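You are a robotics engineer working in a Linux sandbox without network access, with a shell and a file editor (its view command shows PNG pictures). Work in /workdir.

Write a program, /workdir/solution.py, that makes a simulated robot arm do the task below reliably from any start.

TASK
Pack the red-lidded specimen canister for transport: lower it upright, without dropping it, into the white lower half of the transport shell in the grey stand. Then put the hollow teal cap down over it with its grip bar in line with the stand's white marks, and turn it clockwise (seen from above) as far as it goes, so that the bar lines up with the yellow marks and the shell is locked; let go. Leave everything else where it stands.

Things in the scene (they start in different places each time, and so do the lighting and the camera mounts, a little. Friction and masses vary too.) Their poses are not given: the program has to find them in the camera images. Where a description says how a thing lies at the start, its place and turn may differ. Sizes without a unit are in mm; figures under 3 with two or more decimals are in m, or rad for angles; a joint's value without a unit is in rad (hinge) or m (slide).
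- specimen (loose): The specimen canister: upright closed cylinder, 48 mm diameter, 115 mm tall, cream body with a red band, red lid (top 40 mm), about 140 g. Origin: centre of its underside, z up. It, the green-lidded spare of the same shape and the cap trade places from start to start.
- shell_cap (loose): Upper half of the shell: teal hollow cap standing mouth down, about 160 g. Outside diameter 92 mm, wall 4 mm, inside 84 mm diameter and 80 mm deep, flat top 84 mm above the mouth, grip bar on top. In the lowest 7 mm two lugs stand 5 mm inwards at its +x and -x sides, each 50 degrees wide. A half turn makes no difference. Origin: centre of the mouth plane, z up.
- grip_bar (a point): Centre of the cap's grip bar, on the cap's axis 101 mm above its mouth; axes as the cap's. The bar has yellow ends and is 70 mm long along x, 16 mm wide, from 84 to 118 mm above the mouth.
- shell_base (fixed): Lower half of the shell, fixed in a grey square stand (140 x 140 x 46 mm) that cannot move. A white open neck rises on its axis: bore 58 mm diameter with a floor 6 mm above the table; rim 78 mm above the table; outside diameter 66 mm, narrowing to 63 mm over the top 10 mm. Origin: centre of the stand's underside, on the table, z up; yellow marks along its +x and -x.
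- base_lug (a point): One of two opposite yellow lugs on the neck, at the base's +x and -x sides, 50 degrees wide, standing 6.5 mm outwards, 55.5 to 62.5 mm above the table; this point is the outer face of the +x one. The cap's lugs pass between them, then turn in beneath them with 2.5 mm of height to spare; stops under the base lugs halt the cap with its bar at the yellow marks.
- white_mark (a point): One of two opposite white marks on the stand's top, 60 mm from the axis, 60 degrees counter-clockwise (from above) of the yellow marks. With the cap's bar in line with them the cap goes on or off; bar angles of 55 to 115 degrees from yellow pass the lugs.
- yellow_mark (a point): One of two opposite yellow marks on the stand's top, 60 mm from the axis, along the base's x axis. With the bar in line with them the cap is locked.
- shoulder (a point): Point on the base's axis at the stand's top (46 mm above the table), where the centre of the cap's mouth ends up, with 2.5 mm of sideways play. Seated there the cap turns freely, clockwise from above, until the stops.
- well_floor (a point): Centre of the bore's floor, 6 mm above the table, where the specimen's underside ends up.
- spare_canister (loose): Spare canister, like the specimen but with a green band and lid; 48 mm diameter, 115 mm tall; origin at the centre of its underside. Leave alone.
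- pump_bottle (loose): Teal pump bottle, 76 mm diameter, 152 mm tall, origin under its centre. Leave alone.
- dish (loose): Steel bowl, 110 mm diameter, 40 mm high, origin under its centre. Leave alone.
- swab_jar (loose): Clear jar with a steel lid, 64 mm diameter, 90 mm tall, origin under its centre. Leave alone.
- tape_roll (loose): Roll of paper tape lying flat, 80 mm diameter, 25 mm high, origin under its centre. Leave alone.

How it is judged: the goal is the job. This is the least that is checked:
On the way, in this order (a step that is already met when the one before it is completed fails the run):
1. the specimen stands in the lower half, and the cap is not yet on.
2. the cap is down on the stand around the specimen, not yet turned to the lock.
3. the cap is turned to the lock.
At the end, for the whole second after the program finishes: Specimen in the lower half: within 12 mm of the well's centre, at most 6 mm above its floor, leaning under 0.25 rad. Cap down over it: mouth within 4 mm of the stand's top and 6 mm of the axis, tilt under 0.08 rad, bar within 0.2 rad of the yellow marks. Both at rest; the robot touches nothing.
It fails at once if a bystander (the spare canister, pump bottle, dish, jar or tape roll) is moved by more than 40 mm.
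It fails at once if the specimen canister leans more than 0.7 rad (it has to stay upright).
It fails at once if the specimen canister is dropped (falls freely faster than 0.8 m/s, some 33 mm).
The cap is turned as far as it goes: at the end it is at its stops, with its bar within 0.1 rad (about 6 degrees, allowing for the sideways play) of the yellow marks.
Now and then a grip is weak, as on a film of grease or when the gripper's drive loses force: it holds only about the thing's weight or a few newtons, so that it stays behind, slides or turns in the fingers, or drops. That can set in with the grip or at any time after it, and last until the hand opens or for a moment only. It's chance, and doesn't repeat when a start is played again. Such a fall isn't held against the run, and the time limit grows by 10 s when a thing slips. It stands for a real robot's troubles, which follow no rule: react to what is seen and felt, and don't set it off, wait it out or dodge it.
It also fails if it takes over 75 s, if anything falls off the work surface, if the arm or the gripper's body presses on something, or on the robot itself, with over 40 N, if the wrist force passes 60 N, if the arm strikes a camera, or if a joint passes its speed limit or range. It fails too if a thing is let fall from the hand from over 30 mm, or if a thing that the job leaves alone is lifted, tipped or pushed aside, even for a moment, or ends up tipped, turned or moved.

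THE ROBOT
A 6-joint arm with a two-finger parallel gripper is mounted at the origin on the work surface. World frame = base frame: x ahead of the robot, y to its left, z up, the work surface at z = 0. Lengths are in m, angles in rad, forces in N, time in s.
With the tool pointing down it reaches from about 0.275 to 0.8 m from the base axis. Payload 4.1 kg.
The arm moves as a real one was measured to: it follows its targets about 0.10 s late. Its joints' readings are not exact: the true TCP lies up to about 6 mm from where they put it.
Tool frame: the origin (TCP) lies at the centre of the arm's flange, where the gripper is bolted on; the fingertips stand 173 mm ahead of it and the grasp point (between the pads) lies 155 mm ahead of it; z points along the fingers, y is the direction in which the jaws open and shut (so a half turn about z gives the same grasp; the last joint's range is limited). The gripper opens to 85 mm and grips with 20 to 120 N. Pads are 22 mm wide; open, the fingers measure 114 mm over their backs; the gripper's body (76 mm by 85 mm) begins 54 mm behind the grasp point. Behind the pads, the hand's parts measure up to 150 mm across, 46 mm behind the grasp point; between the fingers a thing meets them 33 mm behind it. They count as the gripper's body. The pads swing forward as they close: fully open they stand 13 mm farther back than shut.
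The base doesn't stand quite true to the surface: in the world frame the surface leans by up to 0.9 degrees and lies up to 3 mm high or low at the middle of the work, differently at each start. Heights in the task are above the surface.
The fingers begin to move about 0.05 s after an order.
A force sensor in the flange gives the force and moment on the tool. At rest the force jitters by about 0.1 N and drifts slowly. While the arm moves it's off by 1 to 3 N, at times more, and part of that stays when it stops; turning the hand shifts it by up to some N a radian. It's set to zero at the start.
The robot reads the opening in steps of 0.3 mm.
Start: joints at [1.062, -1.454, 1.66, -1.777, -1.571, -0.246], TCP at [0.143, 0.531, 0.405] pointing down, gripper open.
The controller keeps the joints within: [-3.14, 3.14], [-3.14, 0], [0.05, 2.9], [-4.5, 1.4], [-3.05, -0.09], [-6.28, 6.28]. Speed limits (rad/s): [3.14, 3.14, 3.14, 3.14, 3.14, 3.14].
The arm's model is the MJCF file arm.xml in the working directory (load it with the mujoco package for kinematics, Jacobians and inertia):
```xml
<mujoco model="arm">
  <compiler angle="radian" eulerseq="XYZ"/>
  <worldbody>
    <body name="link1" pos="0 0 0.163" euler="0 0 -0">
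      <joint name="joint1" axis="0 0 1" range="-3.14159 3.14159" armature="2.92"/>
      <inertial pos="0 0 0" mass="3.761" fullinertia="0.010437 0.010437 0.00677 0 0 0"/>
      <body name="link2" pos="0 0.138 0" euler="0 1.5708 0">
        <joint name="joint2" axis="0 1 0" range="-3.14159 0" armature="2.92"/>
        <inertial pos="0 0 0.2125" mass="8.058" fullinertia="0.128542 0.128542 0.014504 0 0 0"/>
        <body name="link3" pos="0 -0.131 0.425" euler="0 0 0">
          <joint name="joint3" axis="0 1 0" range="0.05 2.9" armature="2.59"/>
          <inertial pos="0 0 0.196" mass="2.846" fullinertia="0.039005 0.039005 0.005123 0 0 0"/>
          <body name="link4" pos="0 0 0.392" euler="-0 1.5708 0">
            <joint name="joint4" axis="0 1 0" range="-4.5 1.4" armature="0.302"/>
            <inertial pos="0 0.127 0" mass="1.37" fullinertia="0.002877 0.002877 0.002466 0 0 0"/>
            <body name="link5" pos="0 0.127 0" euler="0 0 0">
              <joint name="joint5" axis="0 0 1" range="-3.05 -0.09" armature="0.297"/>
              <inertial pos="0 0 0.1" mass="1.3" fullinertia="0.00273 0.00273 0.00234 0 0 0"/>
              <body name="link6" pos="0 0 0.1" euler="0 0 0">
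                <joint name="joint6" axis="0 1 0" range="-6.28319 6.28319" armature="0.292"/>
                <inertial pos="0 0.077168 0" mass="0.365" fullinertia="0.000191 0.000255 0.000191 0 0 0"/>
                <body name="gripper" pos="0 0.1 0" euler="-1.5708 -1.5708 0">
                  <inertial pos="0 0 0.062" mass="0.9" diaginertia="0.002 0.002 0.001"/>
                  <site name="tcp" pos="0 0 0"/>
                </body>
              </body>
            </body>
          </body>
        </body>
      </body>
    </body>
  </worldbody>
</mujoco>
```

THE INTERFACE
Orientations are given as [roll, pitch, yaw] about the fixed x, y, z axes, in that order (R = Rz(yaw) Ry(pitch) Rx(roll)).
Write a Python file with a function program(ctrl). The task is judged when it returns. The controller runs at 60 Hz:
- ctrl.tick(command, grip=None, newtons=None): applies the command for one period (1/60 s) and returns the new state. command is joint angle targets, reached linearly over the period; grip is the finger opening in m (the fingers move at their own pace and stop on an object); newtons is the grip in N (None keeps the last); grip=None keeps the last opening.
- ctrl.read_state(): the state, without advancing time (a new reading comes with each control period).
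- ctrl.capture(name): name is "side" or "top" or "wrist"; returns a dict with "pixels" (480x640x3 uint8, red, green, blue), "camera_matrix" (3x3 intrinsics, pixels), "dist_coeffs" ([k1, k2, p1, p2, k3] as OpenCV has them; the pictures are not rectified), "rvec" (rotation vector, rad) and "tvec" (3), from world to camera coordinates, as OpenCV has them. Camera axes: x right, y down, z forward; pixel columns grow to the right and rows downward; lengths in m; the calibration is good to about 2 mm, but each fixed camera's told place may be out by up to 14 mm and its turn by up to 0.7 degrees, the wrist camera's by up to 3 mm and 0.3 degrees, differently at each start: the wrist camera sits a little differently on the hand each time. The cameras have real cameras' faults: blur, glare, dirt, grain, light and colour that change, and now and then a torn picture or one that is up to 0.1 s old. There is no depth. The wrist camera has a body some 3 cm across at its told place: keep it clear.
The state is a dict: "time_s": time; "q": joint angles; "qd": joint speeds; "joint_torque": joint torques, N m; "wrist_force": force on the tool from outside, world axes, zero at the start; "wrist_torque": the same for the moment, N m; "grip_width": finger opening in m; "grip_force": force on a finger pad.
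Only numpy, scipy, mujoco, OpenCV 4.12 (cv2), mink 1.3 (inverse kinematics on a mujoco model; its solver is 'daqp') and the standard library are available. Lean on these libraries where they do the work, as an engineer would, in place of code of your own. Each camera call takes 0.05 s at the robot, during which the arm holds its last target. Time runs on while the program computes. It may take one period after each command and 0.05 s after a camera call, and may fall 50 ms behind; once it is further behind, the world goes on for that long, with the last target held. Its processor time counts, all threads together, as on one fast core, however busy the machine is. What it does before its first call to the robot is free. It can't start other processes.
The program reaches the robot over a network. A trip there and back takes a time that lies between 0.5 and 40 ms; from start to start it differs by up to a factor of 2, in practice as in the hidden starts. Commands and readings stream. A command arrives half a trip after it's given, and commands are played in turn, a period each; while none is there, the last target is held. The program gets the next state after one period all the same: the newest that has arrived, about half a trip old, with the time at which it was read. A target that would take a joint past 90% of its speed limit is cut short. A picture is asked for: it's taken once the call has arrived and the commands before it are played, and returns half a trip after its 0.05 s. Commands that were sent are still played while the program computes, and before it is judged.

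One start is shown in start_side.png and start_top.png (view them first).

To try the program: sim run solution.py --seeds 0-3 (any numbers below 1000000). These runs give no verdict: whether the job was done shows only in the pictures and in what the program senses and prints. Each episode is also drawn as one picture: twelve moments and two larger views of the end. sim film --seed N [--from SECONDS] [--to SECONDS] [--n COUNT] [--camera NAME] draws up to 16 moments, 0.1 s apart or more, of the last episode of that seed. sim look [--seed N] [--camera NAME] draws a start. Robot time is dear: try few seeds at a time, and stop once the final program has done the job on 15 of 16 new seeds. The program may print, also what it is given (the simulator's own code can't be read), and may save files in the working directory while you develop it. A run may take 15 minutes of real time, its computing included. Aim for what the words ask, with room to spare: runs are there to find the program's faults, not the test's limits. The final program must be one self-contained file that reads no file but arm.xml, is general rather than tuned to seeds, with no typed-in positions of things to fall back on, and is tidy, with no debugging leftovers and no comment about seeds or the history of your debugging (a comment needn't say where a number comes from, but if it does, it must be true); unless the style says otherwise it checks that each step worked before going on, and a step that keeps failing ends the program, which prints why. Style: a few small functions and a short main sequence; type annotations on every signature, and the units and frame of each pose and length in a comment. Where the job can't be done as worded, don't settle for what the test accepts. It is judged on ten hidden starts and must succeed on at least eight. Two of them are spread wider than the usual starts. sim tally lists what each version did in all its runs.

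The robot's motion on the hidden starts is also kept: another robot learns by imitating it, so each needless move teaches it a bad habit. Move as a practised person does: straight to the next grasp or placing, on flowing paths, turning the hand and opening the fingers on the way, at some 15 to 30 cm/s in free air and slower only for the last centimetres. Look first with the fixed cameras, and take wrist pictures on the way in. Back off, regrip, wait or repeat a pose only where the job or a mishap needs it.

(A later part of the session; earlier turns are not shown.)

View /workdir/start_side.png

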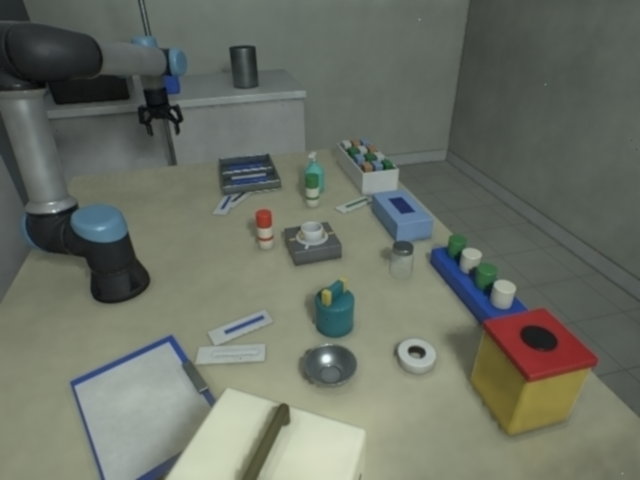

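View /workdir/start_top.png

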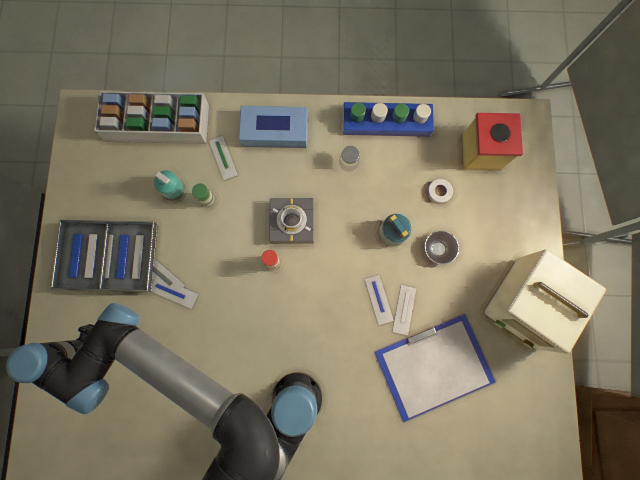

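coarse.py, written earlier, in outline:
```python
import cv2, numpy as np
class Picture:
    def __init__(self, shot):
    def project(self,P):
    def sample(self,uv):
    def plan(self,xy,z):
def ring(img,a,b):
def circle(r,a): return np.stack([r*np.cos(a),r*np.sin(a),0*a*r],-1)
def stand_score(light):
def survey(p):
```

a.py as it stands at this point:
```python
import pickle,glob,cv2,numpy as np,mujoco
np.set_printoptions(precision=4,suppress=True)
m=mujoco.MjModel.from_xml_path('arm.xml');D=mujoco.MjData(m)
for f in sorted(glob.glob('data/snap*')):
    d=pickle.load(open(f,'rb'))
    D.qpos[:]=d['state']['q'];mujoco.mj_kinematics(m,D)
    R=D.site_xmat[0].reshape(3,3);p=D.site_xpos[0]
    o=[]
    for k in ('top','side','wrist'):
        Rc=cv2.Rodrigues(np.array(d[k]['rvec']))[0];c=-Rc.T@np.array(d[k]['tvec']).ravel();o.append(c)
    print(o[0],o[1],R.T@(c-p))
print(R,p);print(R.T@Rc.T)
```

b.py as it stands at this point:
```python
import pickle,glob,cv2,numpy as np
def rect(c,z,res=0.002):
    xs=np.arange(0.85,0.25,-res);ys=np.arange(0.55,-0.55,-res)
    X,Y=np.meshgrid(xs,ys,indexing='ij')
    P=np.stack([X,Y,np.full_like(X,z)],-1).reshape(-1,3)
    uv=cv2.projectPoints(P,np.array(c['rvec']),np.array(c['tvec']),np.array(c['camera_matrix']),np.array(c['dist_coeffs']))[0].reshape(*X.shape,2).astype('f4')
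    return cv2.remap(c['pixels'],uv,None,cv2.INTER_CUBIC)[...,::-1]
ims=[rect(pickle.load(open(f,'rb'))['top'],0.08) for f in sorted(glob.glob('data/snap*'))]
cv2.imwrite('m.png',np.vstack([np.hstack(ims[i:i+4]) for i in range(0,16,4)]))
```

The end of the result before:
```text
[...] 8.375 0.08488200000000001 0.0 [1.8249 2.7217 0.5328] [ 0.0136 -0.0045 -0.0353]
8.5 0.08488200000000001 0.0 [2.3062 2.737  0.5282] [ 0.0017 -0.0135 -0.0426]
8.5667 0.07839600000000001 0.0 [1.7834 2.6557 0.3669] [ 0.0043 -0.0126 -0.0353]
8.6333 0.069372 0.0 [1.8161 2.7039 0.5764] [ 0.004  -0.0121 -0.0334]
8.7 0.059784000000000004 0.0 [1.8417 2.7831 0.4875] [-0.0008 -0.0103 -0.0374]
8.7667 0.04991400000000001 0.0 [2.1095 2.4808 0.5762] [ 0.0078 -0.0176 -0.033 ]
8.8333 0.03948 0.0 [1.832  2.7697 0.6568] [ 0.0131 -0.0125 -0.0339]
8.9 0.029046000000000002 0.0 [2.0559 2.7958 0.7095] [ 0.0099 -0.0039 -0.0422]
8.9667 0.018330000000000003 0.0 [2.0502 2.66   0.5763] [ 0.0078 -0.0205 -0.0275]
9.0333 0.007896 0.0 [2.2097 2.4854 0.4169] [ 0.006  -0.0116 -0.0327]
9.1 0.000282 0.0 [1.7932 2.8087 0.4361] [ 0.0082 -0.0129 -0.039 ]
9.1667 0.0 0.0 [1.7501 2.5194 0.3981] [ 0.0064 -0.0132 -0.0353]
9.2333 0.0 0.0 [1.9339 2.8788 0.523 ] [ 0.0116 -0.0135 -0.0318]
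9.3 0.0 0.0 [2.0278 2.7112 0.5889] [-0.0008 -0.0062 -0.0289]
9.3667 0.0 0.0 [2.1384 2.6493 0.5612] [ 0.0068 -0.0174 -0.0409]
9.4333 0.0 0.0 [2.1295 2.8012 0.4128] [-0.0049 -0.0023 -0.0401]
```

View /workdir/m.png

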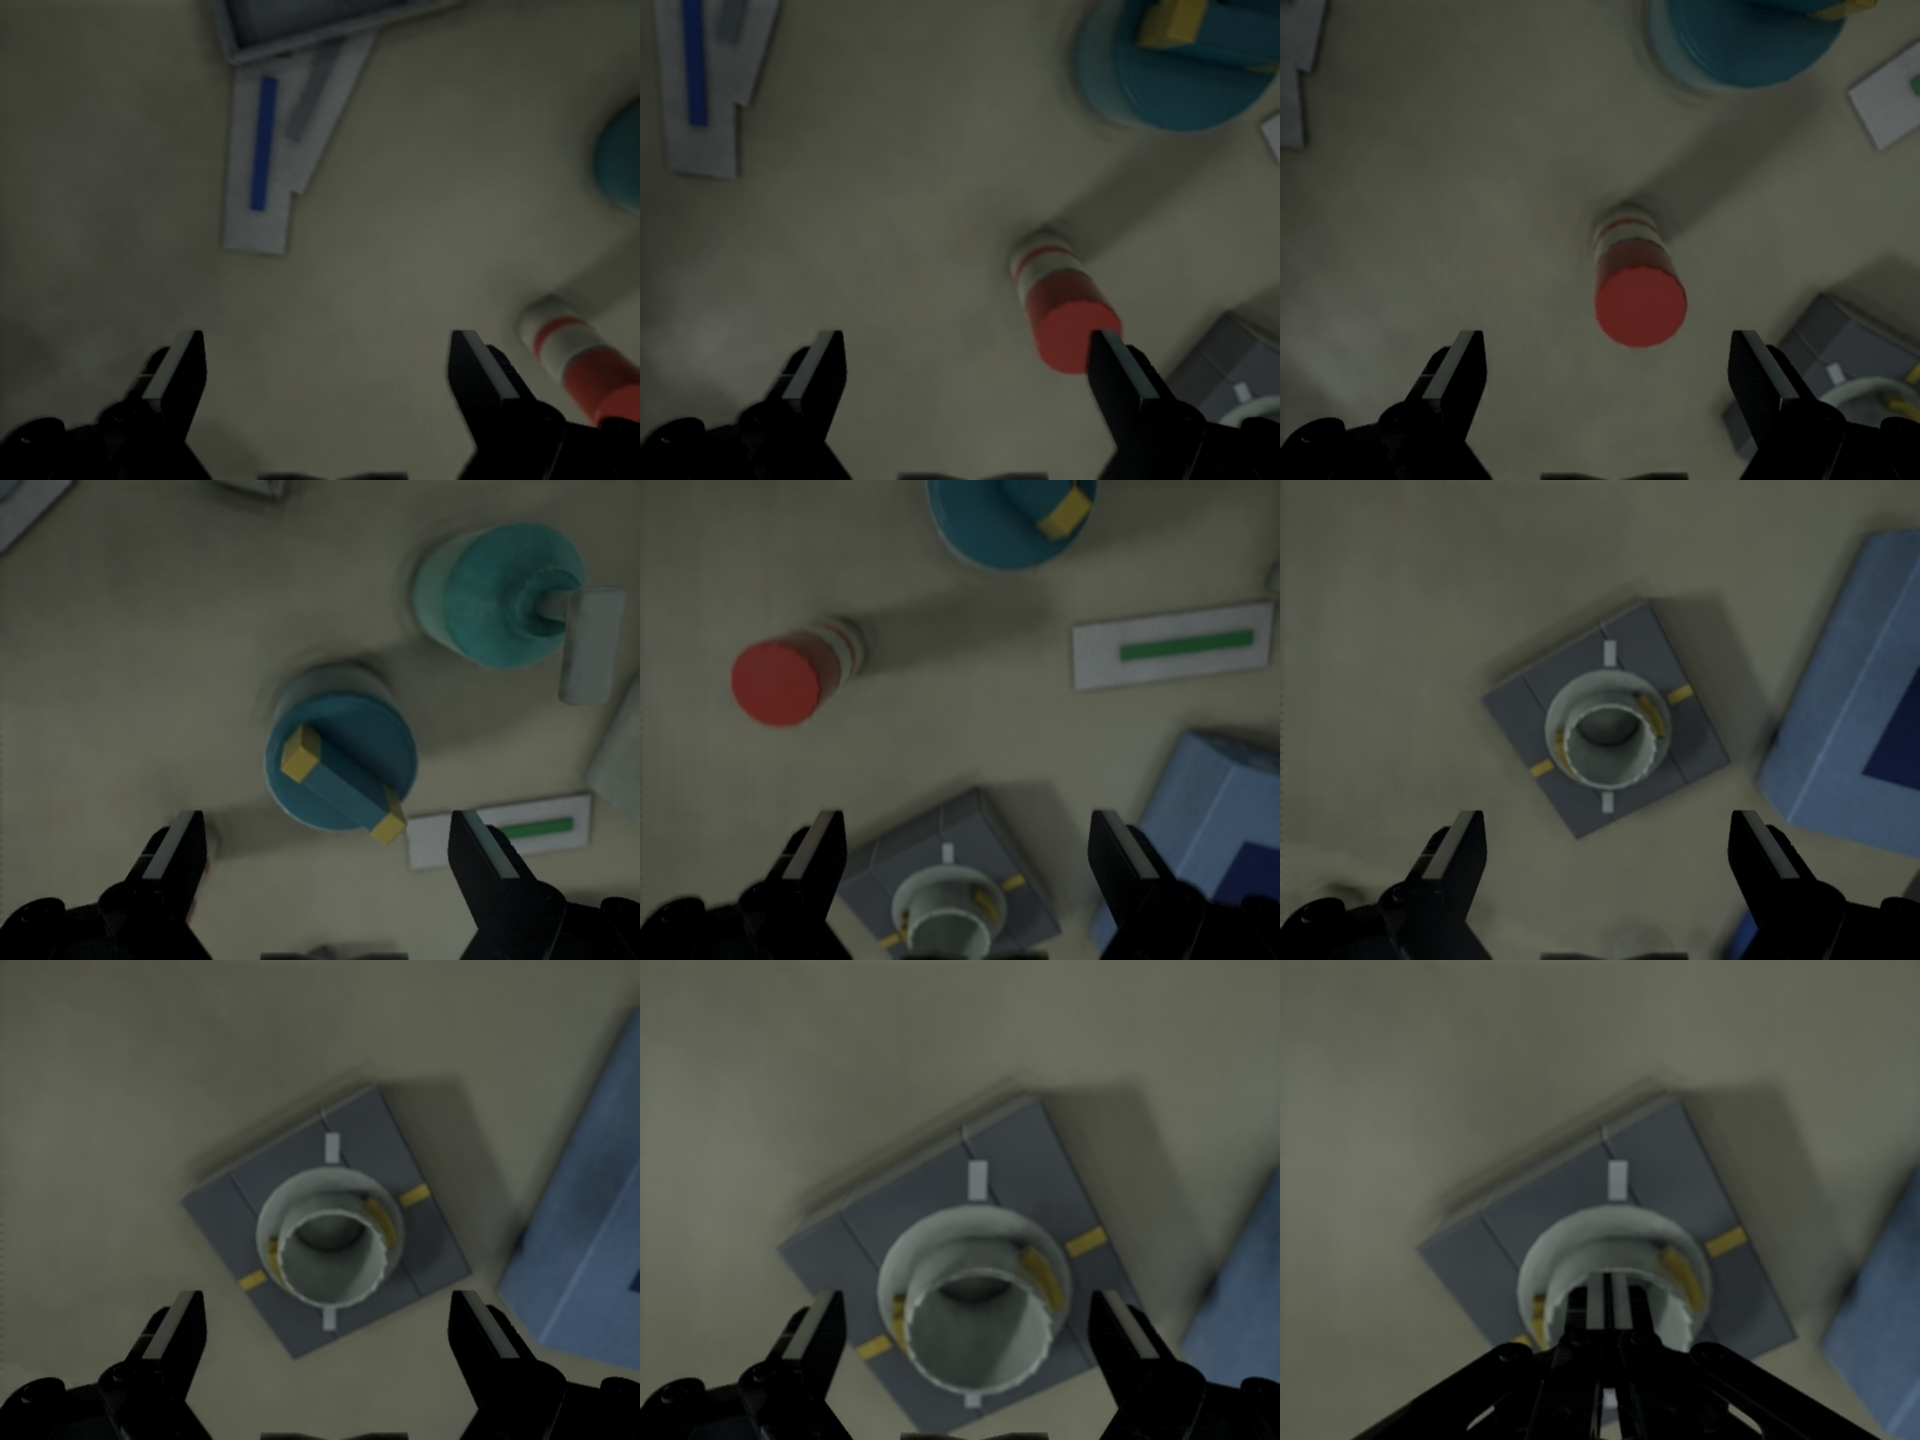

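```bash
cd /workdir; cat > c.py <<'E'
import pickle,glob,cv2,numpy as np
from coarse import *
o,s,l=pickle.load(open(sorted(glob.glob('data/ex*'))[0],'rb'))
def rect(c,ctr,z,yaw,h=.09,res=.00025):
    p=Picture(c);u,v=np.mgrid[h:-h:-res,h:-h:-res]
    P=np.dstack([ctr[0]+u*np.cos(yaw)-v*np.sin(yaw),ctr[1]+u*np.sin(yaw)+v*np.cos(yaw),0*u+z])
    im=cv2.convertScaleAbs(cv2.remap(c['pixels'],p.project(P).astype('f4'),None,cv2.INTER_CUBIC)[...,::-1],alpha=1.9)
    im[::40,::4]=255;im[::4,::40]=255
    return im
ims=[rect(s[5][1],o['stand'][0],.046,o['syaw']),rect(s[7][1],o['stand'][0],.046,o['syaw']),rect(s[3][1],o['cap'][0],.118,o['cyaw'])]
z=[cv2.resize(cv2.convertScaleAbs(s[i][1]['pixels'][y:y+240,x:x+240,::-1],alpha=1.9),(720,720),interpolation=cv2.INTER_CUBIC) for i,x,y in((2,240,160),(3,220,150),(7,220,220))]
cv2.imwrite('m.png',np.vstack([np.hstack([i[:720,:720] for i in ims]),np.hstack(z)]))
E
python c.py
```

View /workdir/m.png

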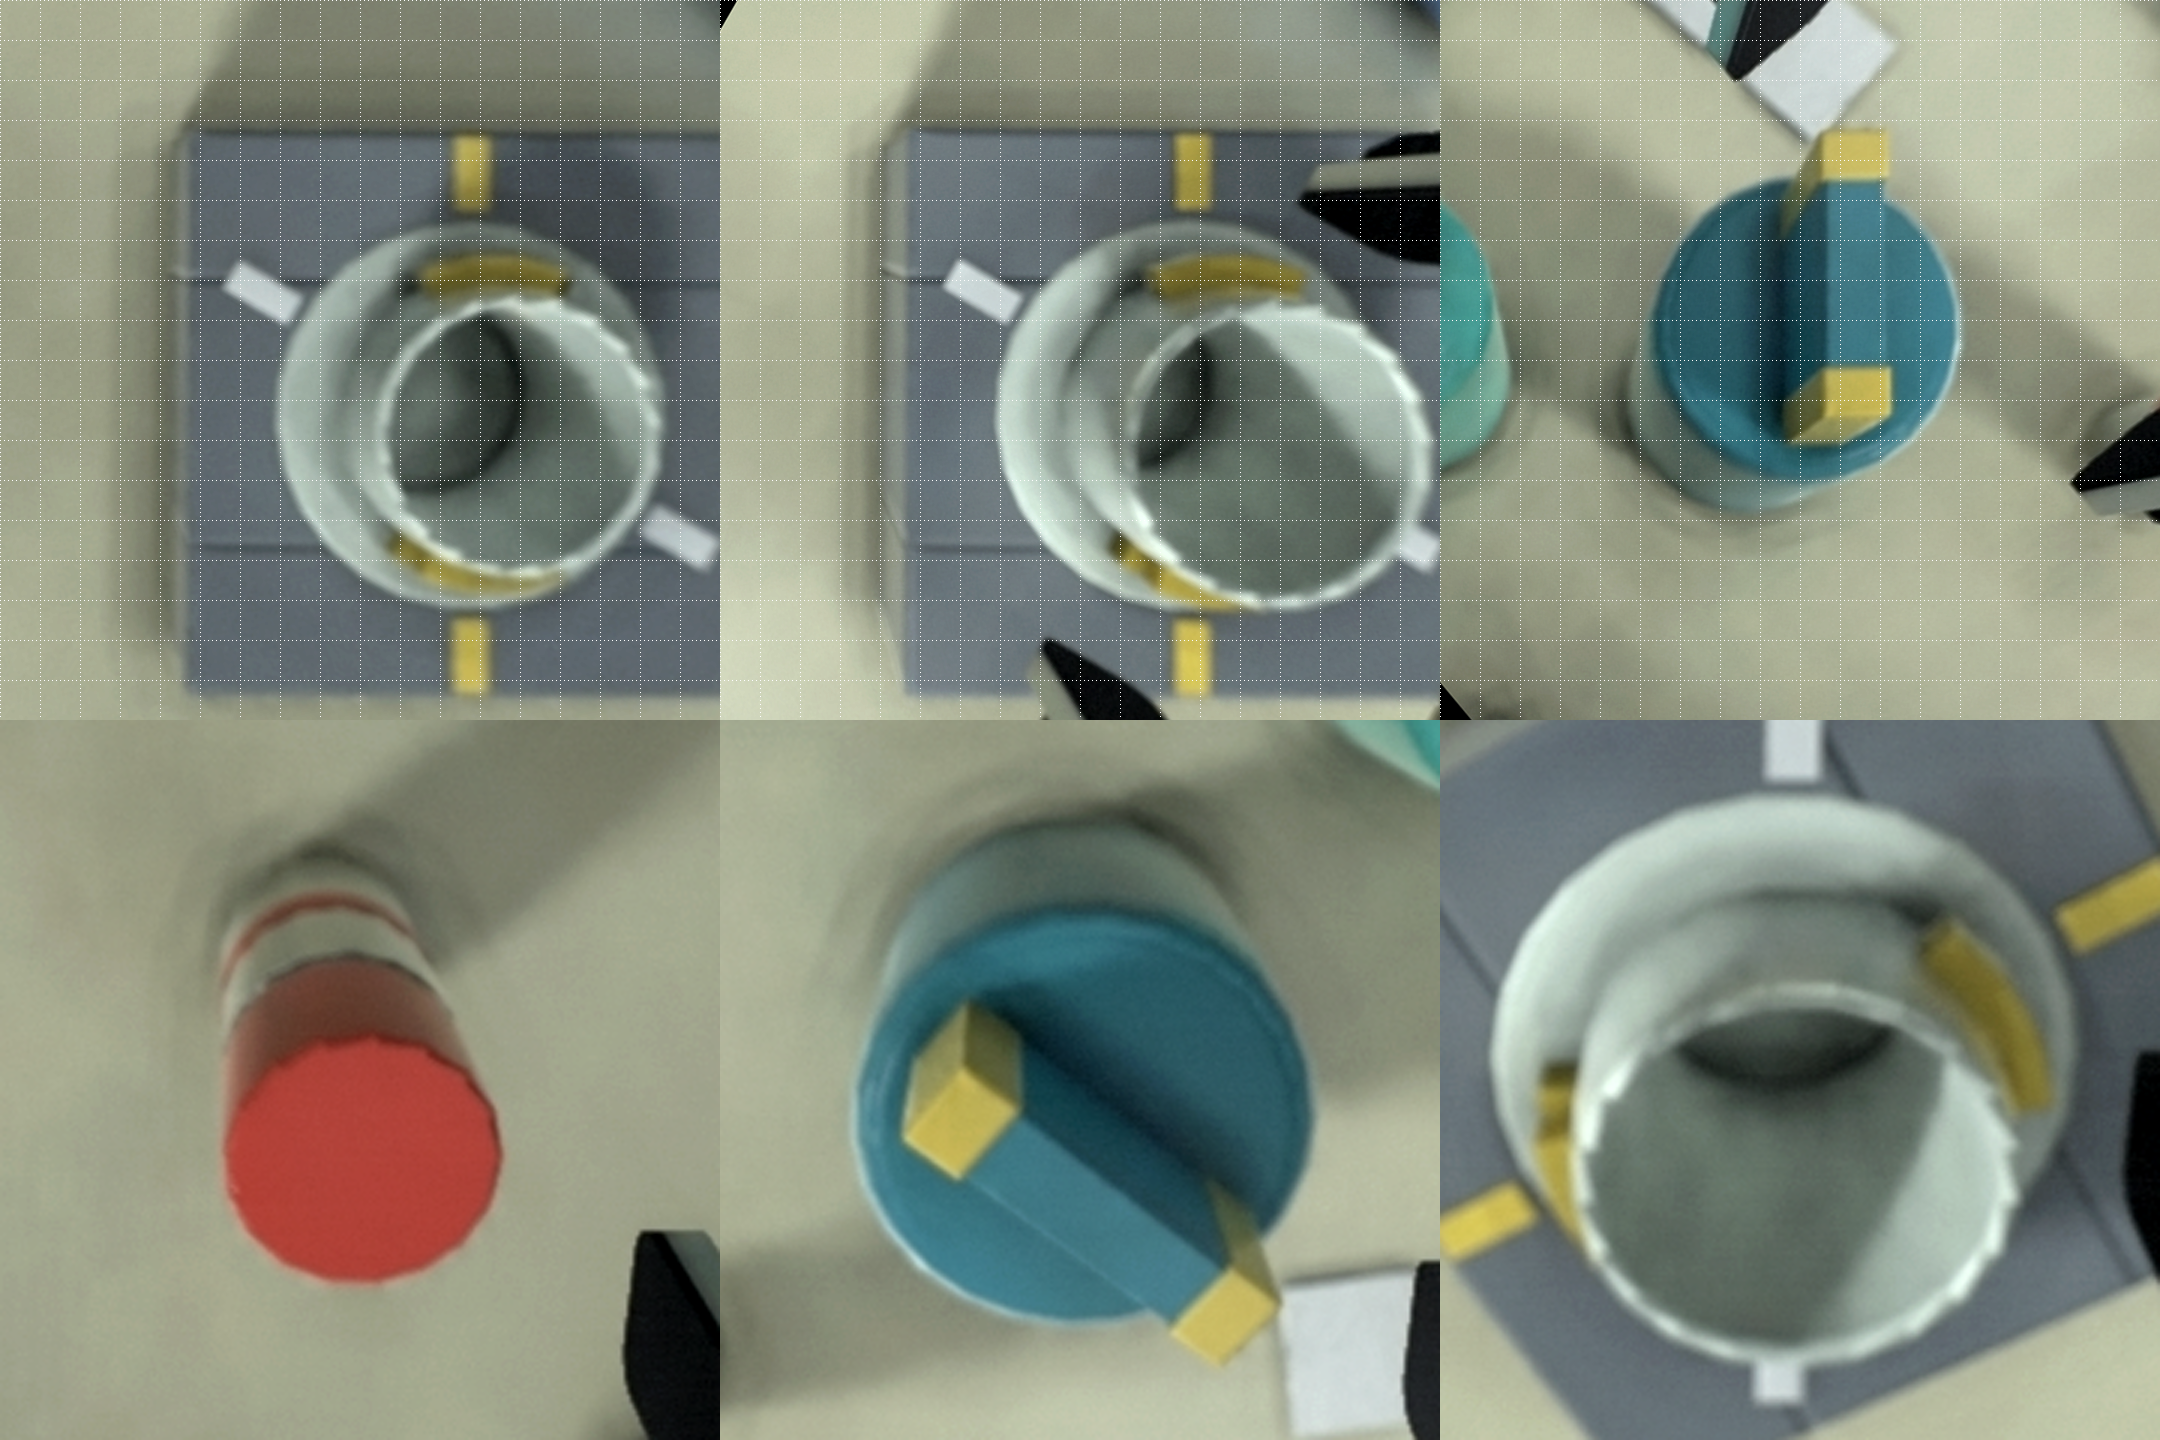

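```bash
cd /workdir; cat > p1.py <<'E'
"""Pack the specimen canister in the transport shell, put the cap on and lock it.

Units are m, rad, N and s. A pose is [x, y, z, yaw] in the world frame: of a thing's
origin, or of the grasp point of the hand, which always points straight down.
"""
from dataclasses import dataclass
from typing import Any, Callable

import cv2
import mink
import mujoco
import numpy as np
from scipy.optimize import least_squares

Array = np.ndarray
cv2.setNumThreads(1)


class Mishap(Exception):
    """A step did not work; the message says why."""


# ---------------------------------------------------------------- what things look like

# Weights on red, green and blue that bring out a colour.
RED, GREEN, TEAL = (1, -0.5, -0.5), (-0.5, 1, -0.5), (-1, 0.5, 0.5)
YELLOW, WHITE = (0.5, 0.5, -1), (1 / 3, 1 / 3, 1 / 3)
RIM_POINTS = 48
WHITE_MARKS = np.radians(60)  # rad, counter-clockwise of the yellow marks


@dataclass(frozen=True, eq=False)
class Thing:
    """A thing's size and the level outlines by which it is recognised."""
    name: str
    radius: float  # m, about its axis
    height: float  # m, above its origin
    edges: Array  # rows: point (m, own frame), outward normal, colour inside; a rim first


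def turned(points: Array, yaw: float) -> Array:
    """Points (m, rows of x, y, z) turned by yaw (rad) about z."""
    c, s = np.cos(yaw), np.sin(yaw)
    return points @ np.array([[c, s, 0], [-s, c, 0], [0, 0, 1]])


def rim(radius: float, z: float, colour: tuple) -> Array:
    """Edges of a disc about the thing's axis (m, own frame)."""
    a = np.linspace(0, 2 * np.pi, RIM_POINTS, endpoint=False)
    normals = np.c_[np.cos(a), np.sin(a), 0 * a]
    return np.c_[radius * normals + [0, 0, z], normals, np.tile(colour, (len(a), 1))]


def patches(centre: tuple, length: float, width: float, yaw: float, colour: tuple) -> Array:
    """Edges of a rectangle (m, own frame) turned by yaw (rad), and of the one opposite."""
    normals = np.repeat([[1, 0, 0], [0, 1, 0], [-1, 0, 0], [0, -1, 0]], 3, axis=0)
    along = turned(normals, np.pi / 2) * np.tile([-0.5, 0, 0.5], 4)[:, None]
    points = centre + (normals + along) * [length / 2, width / 2, 0]
    return np.vstack([np.c_[turned(points, a), turned(normals, a), np.tile(colour, (12, 1))]
                      for a in (yaw, yaw + np.pi)])


SPECIMEN = Thing("specimen", 0.024, 0.115, rim(0.024, 0.115, RED))
SPARE = Thing("spare canister", 0.024, 0.115, rim(0.024, 0.115, GREEN))
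BOTTLE = Thing("pump bottle", 0.038, 0.152, rim(0.038, 0.095, TEAL))
CAP = Thing("cap", 0.046, 0.118, np.vstack([
    rim(0.046, 0.084, TEAL), patches((0.029, 0, 0.118), 0.012, 0.016, 0, YELLOW)]))
STAND = Thing("stand", 0.033, 0.078, np.vstack([
    rim(0.0475, 0.046, WHITE), patches((0.060, 0, 0.046), 0.018, 0.008, 0, YELLOW),
    patches((0.060, 0, 0.046), 0.018, 0.008, WHITE_MARKS, WHITE)]))


# ---------------------------------------------------------------- seeing

CELL = 0.003  # m, step of the coarse search


class Picture:
    """A calibrated picture, its colours scaled so that the table is about (1, 1, 1)."""

    def __init__(self, shot: dict) -> None:
        self.matrix = np.array(shot["camera_matrix"], float)
        self.distortion = np.array(shot["dist_coeffs"], float)
        self.rvec = np.ravel(shot["rvec"]).astype(float)  # rad, world to camera
        self.tvec = np.ravel(shot["tvec"]).astype(float)  # m, world to camera
        self.rotation = cv2.Rodrigues(self.rvec)[0]
        table = np.percentile(shot["pixels"][::12, ::12], 65, axis=(0, 1)) + 1
        smooth = cv2.GaussianBlur(shot["pixels"].astype(np.float32), (0, 0), 0.8)
        self.rgb = cv2.transform(smooth, np.diag(1 / table))

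    def project(self, points: Array) -> Array:
        """Pixels of points (m, world frame)."""
        pixels = cv2.projectPoints(points.reshape(-1, 3), self.rvec, self.tvec,
                                   self.matrix, self.distortion)[0]
        return pixels.reshape(*points.shape[:-1], 2)

    def colours(self, pixels: Array) -> Array:
        """Colours at a two-dimensional array of pixels."""
        return cv2.remap(self.rgb, pixels.astype(np.float32), None, cv2.INTER_LINEAR,
                         borderMode=cv2.BORDER_REPLICATE)

    def plan_view(self, corner: Array, cells: int) -> Array:
        """Colours on a level square grid; [i, j] lies at corner + CELL * (i, j, 0) (m, world)."""
        to_camera = np.c_[self.rotation[:, [1, 0]] * CELL, self.rotation @ corner + self.tvec]
        return self.colours(cv2.initUndistortRectifyMap(
            self.matrix, self.distortion, np.linalg.inv(to_camera), np.eye(3),
            (cells, cells), cv2.CV_32FC2)[0])


def contrast(inside: Array, outside: Array) -> Array:
    """How well a colour step looks like an edge: -1 to 1, whatever the lighting."""
    return np.tanh((inside - outside) / 0.12)


def search(picture: Picture, thing: Thing, around: Array, span: float,
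           allowed: Callable[[Array], Array] | None = None) -> tuple[Array, float]:
    """Coarse pose of a thing within span (m) of a pose at its height, and its score (up to 1)."""
    edges, pad, half = thing.edges, 20, int(span / CELL)
    size = 2 * half + 1
    corner = around[:3] + [-(half + pad) * CELL, -(half + pad) * CELL, edges[0, 2]]
    plan = picture.plan_view(corner, size + 2 * pad) @ edges[0, 6:].astype(np.float32)
    votes = np.zeros((size, size), np.float32)
    for edge in edges[:RIM_POINTS:2]:
        (a, b), (c, d) = (np.rint((edge[:2] + side * edge[3:5]) / CELL).astype(int) + pad
                          for side in (-0.005, 0.005))
        votes += contrast(plan[a:a + size, b:b + size], plan[c:c + size, d:d + size])
    votes = cv2.GaussianBlur(votes, (0, 0), 1) / (RIM_POINTS / 2)
    places = around[:2] + CELL * np.moveaxis(np.mgrid[-half:half + 1, -half:half + 1], 0, -1)
    if allowed:
        votes[~allowed(places)] = -1
    peaks = np.argwhere(votes == cv2.dilate(votes, np.ones((9, 9))))
    peaks = peaks[np.argsort(-votes[tuple(peaks.T)])[:4]]
    found = [(np.r_[places[i, j], around[2:]], votes[i, j]) for i, j in peaks]
    if len(edges) > RIM_POINTS:
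        found = [with_yaw(picture, edges[RIM_POINTS:], *match) for match in found]
    return max(found, key=lambda match: match[1])


def with_yaw(picture: Picture, marks: Array, pose: Array, score: float) -> tuple[Array, float]:
    """The pose turned to where its marks match best, and the score with the marks counted."""
    yaws = pose[3] + np.radians(np.arange(-90, 90, 4))
    sides = np.stack([marks[:, :3] + side * marks[:, 3:6] for side in (-0.004, 0.004)])
    points = pose[:3] + np.stack([turned(sides, yaw) for yaw in yaws], axis=1)
    inside, outside = ((picture.colours(pixels) * marks[:, 6:]).sum(-1)
                       for pixels in picture.project(points))
    scores = contrast(inside, outside).mean(1)
    return np.r_[pose[:3], yaws[scores.argmax()]], (score + scores.max()) / 2


def refine(picture: Picture, thing: Thing, guess: Array) -> tuple[Array, float]:
    """Pose fitted to the edges near a guessed pose, and the share of edges that agree."""
    def pixels(pose: Array, outwards: float = 0.0) -> Array:
        points = thing.edges[:, :3] + outwards * thing.edges[:, 3:6]
        return picture.project(pose[:3] + turned(points, pose[3]))

    def misses(pose: Array) -> Array:
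        gaps = ((pixels(pose) - seen) * normals).sum(1)
        return np.r_[gaps[clear], (pose - guess) / [0.05, 0.05, 0.03, 0.2]]

    pose = guess
    for reach in (12, 6, 4):  # pixels searched to either side of an edge
        expected = pixels(pose)
        normals = pixels(pose, 0.001) - expected
        normals /= np.linalg.norm(normals, axis=1, keepdims=True)
        steps = np.arange(-reach - 1, reach + 2)[:, None, None]
        profiles = (picture.colours(expected + steps * normals) * thing.edges[:, 6:]).sum(-1)
        falls = profiles[:-2] - profiles[2:]
        best = falls[1:-1].argmax(0) + 1
        before, peak, after = (falls[best + k, np.arange(len(best))] for k in (-1, 0, 1))
        clear = (peak > 0.03) & (peak > before) & (peak > after)
        shift = best - reach + 0.5 * (after - before) / np.maximum(2 * peak - before - after, 1e-6)
        seen = expected + shift[:, None] * normals
        pose = least_squares(misses, pose, loss="cauchy", f_scale=reach / 6,
                             x_scale=[1, 1, 3, 20], max_nfev=8).x
    return pose, np.sum(np.abs(misses(pose)[:-4]) < 1.5) / len(clear)


def survey(picture: Picture) -> dict[Thing, Array]:
    """Coarse poses of the things within the arm's reach, from a fixed camera's picture."""
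    scene: dict[Thing, Array] = {}

    def free(places: Array) -> Array:
        distance = np.linalg.norm(places, axis=-1)
        return np.all([(0.275 < distance) & (distance < 0.8) & (places[..., 0] > 0)] + [
            np.linalg.norm(places - pose[:2], axis=-1) > other.radius + 0.02
            for other, pose in scene.items()], axis=0)

    for thing in (STAND, SPECIMEN, CAP, BOTTLE, SPARE):
        pose, score = search(picture, thing, np.array([0.5, 0, 0, 0]), 0.62, free)
        scene[thing] = pose
        SC.append((thing.name,round(float(score),2)))
    return scene
SC=[]
E
cat > t1.py <<'E'
from p1 import *
import pickle,glob,time
np.set_printoptions(precision=4,suppress=True,linewidth=200)
ims=[]
for f in sorted(glob.glob('data/snap*')):
    c=pickle.load(open(f,'rb'))['top'];t=time.time();p=Picture(c);SC.clear();o=survey(p);t=time.time()-t
    print(SC,round(t,2))
    im=c['pixels'][...,::-1].copy()
    for k,v in o.items():
        for u in p.project(v[:3]+turned(k.edges[::3,:3],v[3])): im[int(u[1]+.5)%480,int(u[0]+.5)%640]=(255,0,255)
        cv2.putText(im,k.name[:4],tuple(u.astype(int)+[10,-10]),0,.4,(0,0,255))
    ims.append(im[120:330,100:520])
cv2.imwrite('m.png',np.vstack([np.hstack(ims[i:i+4]) for i in range(0,16,4)]))
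o,s,l=pickle.load(open(sorted(glob.glob('data/ex*'))[0],'rb'))
for n,c,_,st in s:
    th=dict(spec=SPECIMEN,cap=CAP,stand=STAND)[n];t=time.time();p=Picture(c);t1=time.time()
    g,sc=search(p,th,np.r_[o[n][0],0,0],.05);t2=time.time();q,a=refine(p,th,g)
    print(n,g,round(sc,2),q,round(a,2),np.diff([t,t1,t2,time.time()]))
E
python t1.py
```

View /workdir/m.png

```text
[('stand', 0.87), ('specimen', 0.95), ('cap', 0.87), ('pump bottle', 0.81), ('spare canister', 0.54)] 0.14
[('stand', 0.89), ('specimen', 0.99), ('cap', 0.8), ('pump bottle', 0.77), ('spare canister', 0.89)] 0.15
[('stand', 0.87), ('specimen', 0.97), ('cap', 0.87), ('pump bottle', 0.84), ('spare canister', 0.92)] 0.16
[('stand', 0.87), ('specimen', 0.99), ('cap', 0.65), ('pump bottle', 0.8), ('spare canister', 0.91)] 0.14
[('stand', 0.84), ('specimen', 0.99), ('cap', 0.89), ('pump bottle', 0.82), ('spare canister', 0.83)] 0.13
[('stand', 0.88), ('specimen', 0.95), ('cap', 0.92), ('pump bottle', 0.79), ('spare canister', 0.87)] 0.13
[('stand', 0.83), ('specimen', 0.99), ('cap', 0.79), ('pump bottle', 0.77), ('spare canister', 0.73)] 0.13
[('stand', 0.85), ('specimen', 0.98), ('cap', 0.9), ('pump bottle', 0.75), ('spare canister', 0.93)] 0.12
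[('stand', 0.82), ('specimen', 0.98), ('cap', 0.9), ('pump bottle', 0.83), ('spare canister', 0.92)] 0.16
[('stand', 0.71), ('specimen', 0.97), ('cap', 0.88), ('pump bottle', 0.58), ('spare canister', 0.82)] 0.12
[('stand', 0.88), ('specimen', 0.99), ('cap', 0.93), ('pump bottle', 0.81), ('spare canister', 0.9)] 0.12
[('stand', 0.79), ('specimen', 0.82), ('cap', 0.56), ('pump bottle', 0.63), ('spare canister', 0.86)] 0.14
[('stand', 0.91), ('specimen', 0.99), ('cap', 0.84), ('pump bottle', 0.84), ('spare canister', 0.91)] 0.12
[('stand', 0.83), ('specimen', 0.98), ('cap', 0.86), ('pump bottle', 0.78), ('spare canister', 0.79)] 0.12
[('stand', 0.91), ('specimen', 0.98), ('cap', 0.84), ('pump bottle', 0.81), ('spare canister', 0.89)] 0.13
[('stand', 0.82), ('specimen', 0.96), ('cap', 0.88), ('pump bottle', 0.83), ('spare canister', 0.89)] 0.12
spec [0.525 0.201 0.    0.   ] 0.72 [0.5082 0.2309 0.0269 0.6076] 0.12 [0.043  0.0012 0.036 ]
spec [0.507 0.198 0.    0.   ] 0.82 [ 0.5108  0.1935 -0.0023  0.2258] 0.79 [0.0048 0.0015 0.0357]
spec [0.51  0.195 0.    0.   ] 0.98 [ 0.5107  0.1937 -0.0028  0.0371] 1.0 [0.0035 0.0014 0.0292]
cap [ 0.603   0.327   0.     -0.4538] 0.93 [ 0.6048  0.324  -0.0083 -0.4225] 0.65 [0.0038 0.0076 0.0457]
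stand [0.651  0.012  0.     0.8029] 0.59 [0.6498 0.0152 0.0056 0.7946] 0.74 [0.0031 0.0098 0.038 ]
stand [0.651  0.009  0.     0.8029] 0.78 [0.6518 0.0112 0.0038 0.7976] 0.98 [0.0031 0.0099 0.0334]
stand [0.651  0.009  0.     0.8029] 0.73 [0.6517 0.0115 0.0038 0.7979] 0.83 [0.0029 0.0098 0.0326]
stand [0.651  0.012  0.     0.8029] 0.57 [0.6516 0.0119 0.0038 0.7973] 0.76 [0.0029 0.0101 0.0362]
stand [0.651  0.012  0.     0.8029] 0.62 [0.6514 0.0119 0.0035 0.7898] 0.71 [0.0032 0.0096 0.0365]
```

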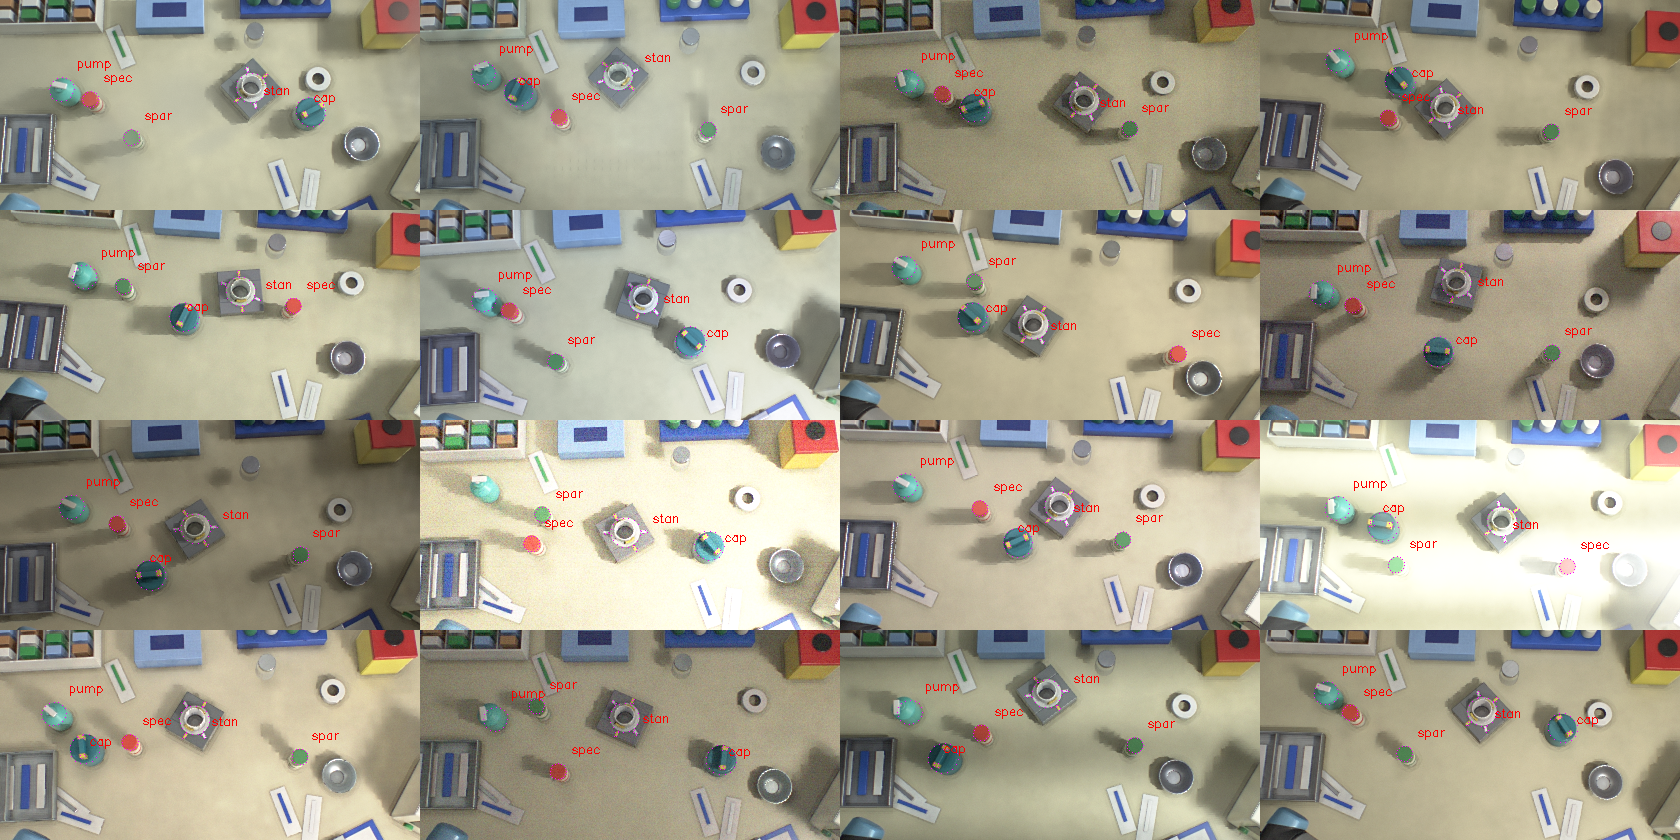

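```bash
cd /workdir; cat > t2.py <<'E'
from p1 import *
import pickle,glob,time
np.set_printoptions(precision=4,suppress=True,linewidth=200)
o,s,l=pickle.load(open(sorted(glob.glob('data/ex*'))[0],'rb'))
def overlay(c,th,q,h=130,S=3):
    p=Picture(c);u=p.project(q[:3]+turned(th.edges[:,:3],q[3]));ctr=(u.min(0)+u.max(0))/2
    M=np.array([[S,0,-(ctr[0]-h)*S],[0,S,-(ctr[1]-h)*S]])
    im=cv2.warpAffine(cv2.convertScaleAbs(c['pixels'][...,::-1],alpha=170/np.percentile(c['pixels'],65)),M,(int(2*h*S),)*2,flags=cv2.INTER_CUBIC)
    for v in u: cv2.circle(im,tuple(np.rint(M@np.r_[v,1]).astype(int)),2,(255,0,255),-1)
    return im
if __name__=='__main__':
  ims=[]
  for i in (2,3,5):
    n,c,_,st=s[i];th=dict(spec=SPECIMEN,cap=CAP,stand=STAND)[n];p=Picture(c)
    g,sc=search(p,th,np.r_[o[n][0],0,0],.05);q,a=refine(p,th,g);ims.append(overlay(c,th,q,110))
    print(q,refine(p,Thing('',0,0,th.edges[:48]),g),refine(p,Thing('',0,0,th.edges[48:]),g) if i>2 else '')
  cv2.imwrite('m.png',np.hstack(ims))
E
python t2.py
```

View /workdir/m.png

```text
[ 0.5107  0.1937 -0.0028  0.0371] (array([ 0.5107,  0.1937, -0.0028,  0.0371]), np.float64(1.0)) 
[ 0.6048  0.324  -0.0083 -0.4225] (array([ 0.6046,  0.3242, -0.008 , -0.3372]), np.float64(0.8125)) (array([ 0.6033,  0.3286,  0.0051, -0.4527]), np.float64(0.9166666666666666))
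[0.6518 0.0112 0.0038 0.7976] (array([0.6515, 0.0115, 0.0044, 0.8016]), np.float64(0.9791666666666666)) (array([0.6523, 0.0107, 0.0023, 0.7982]), np.float64(1.0))
```

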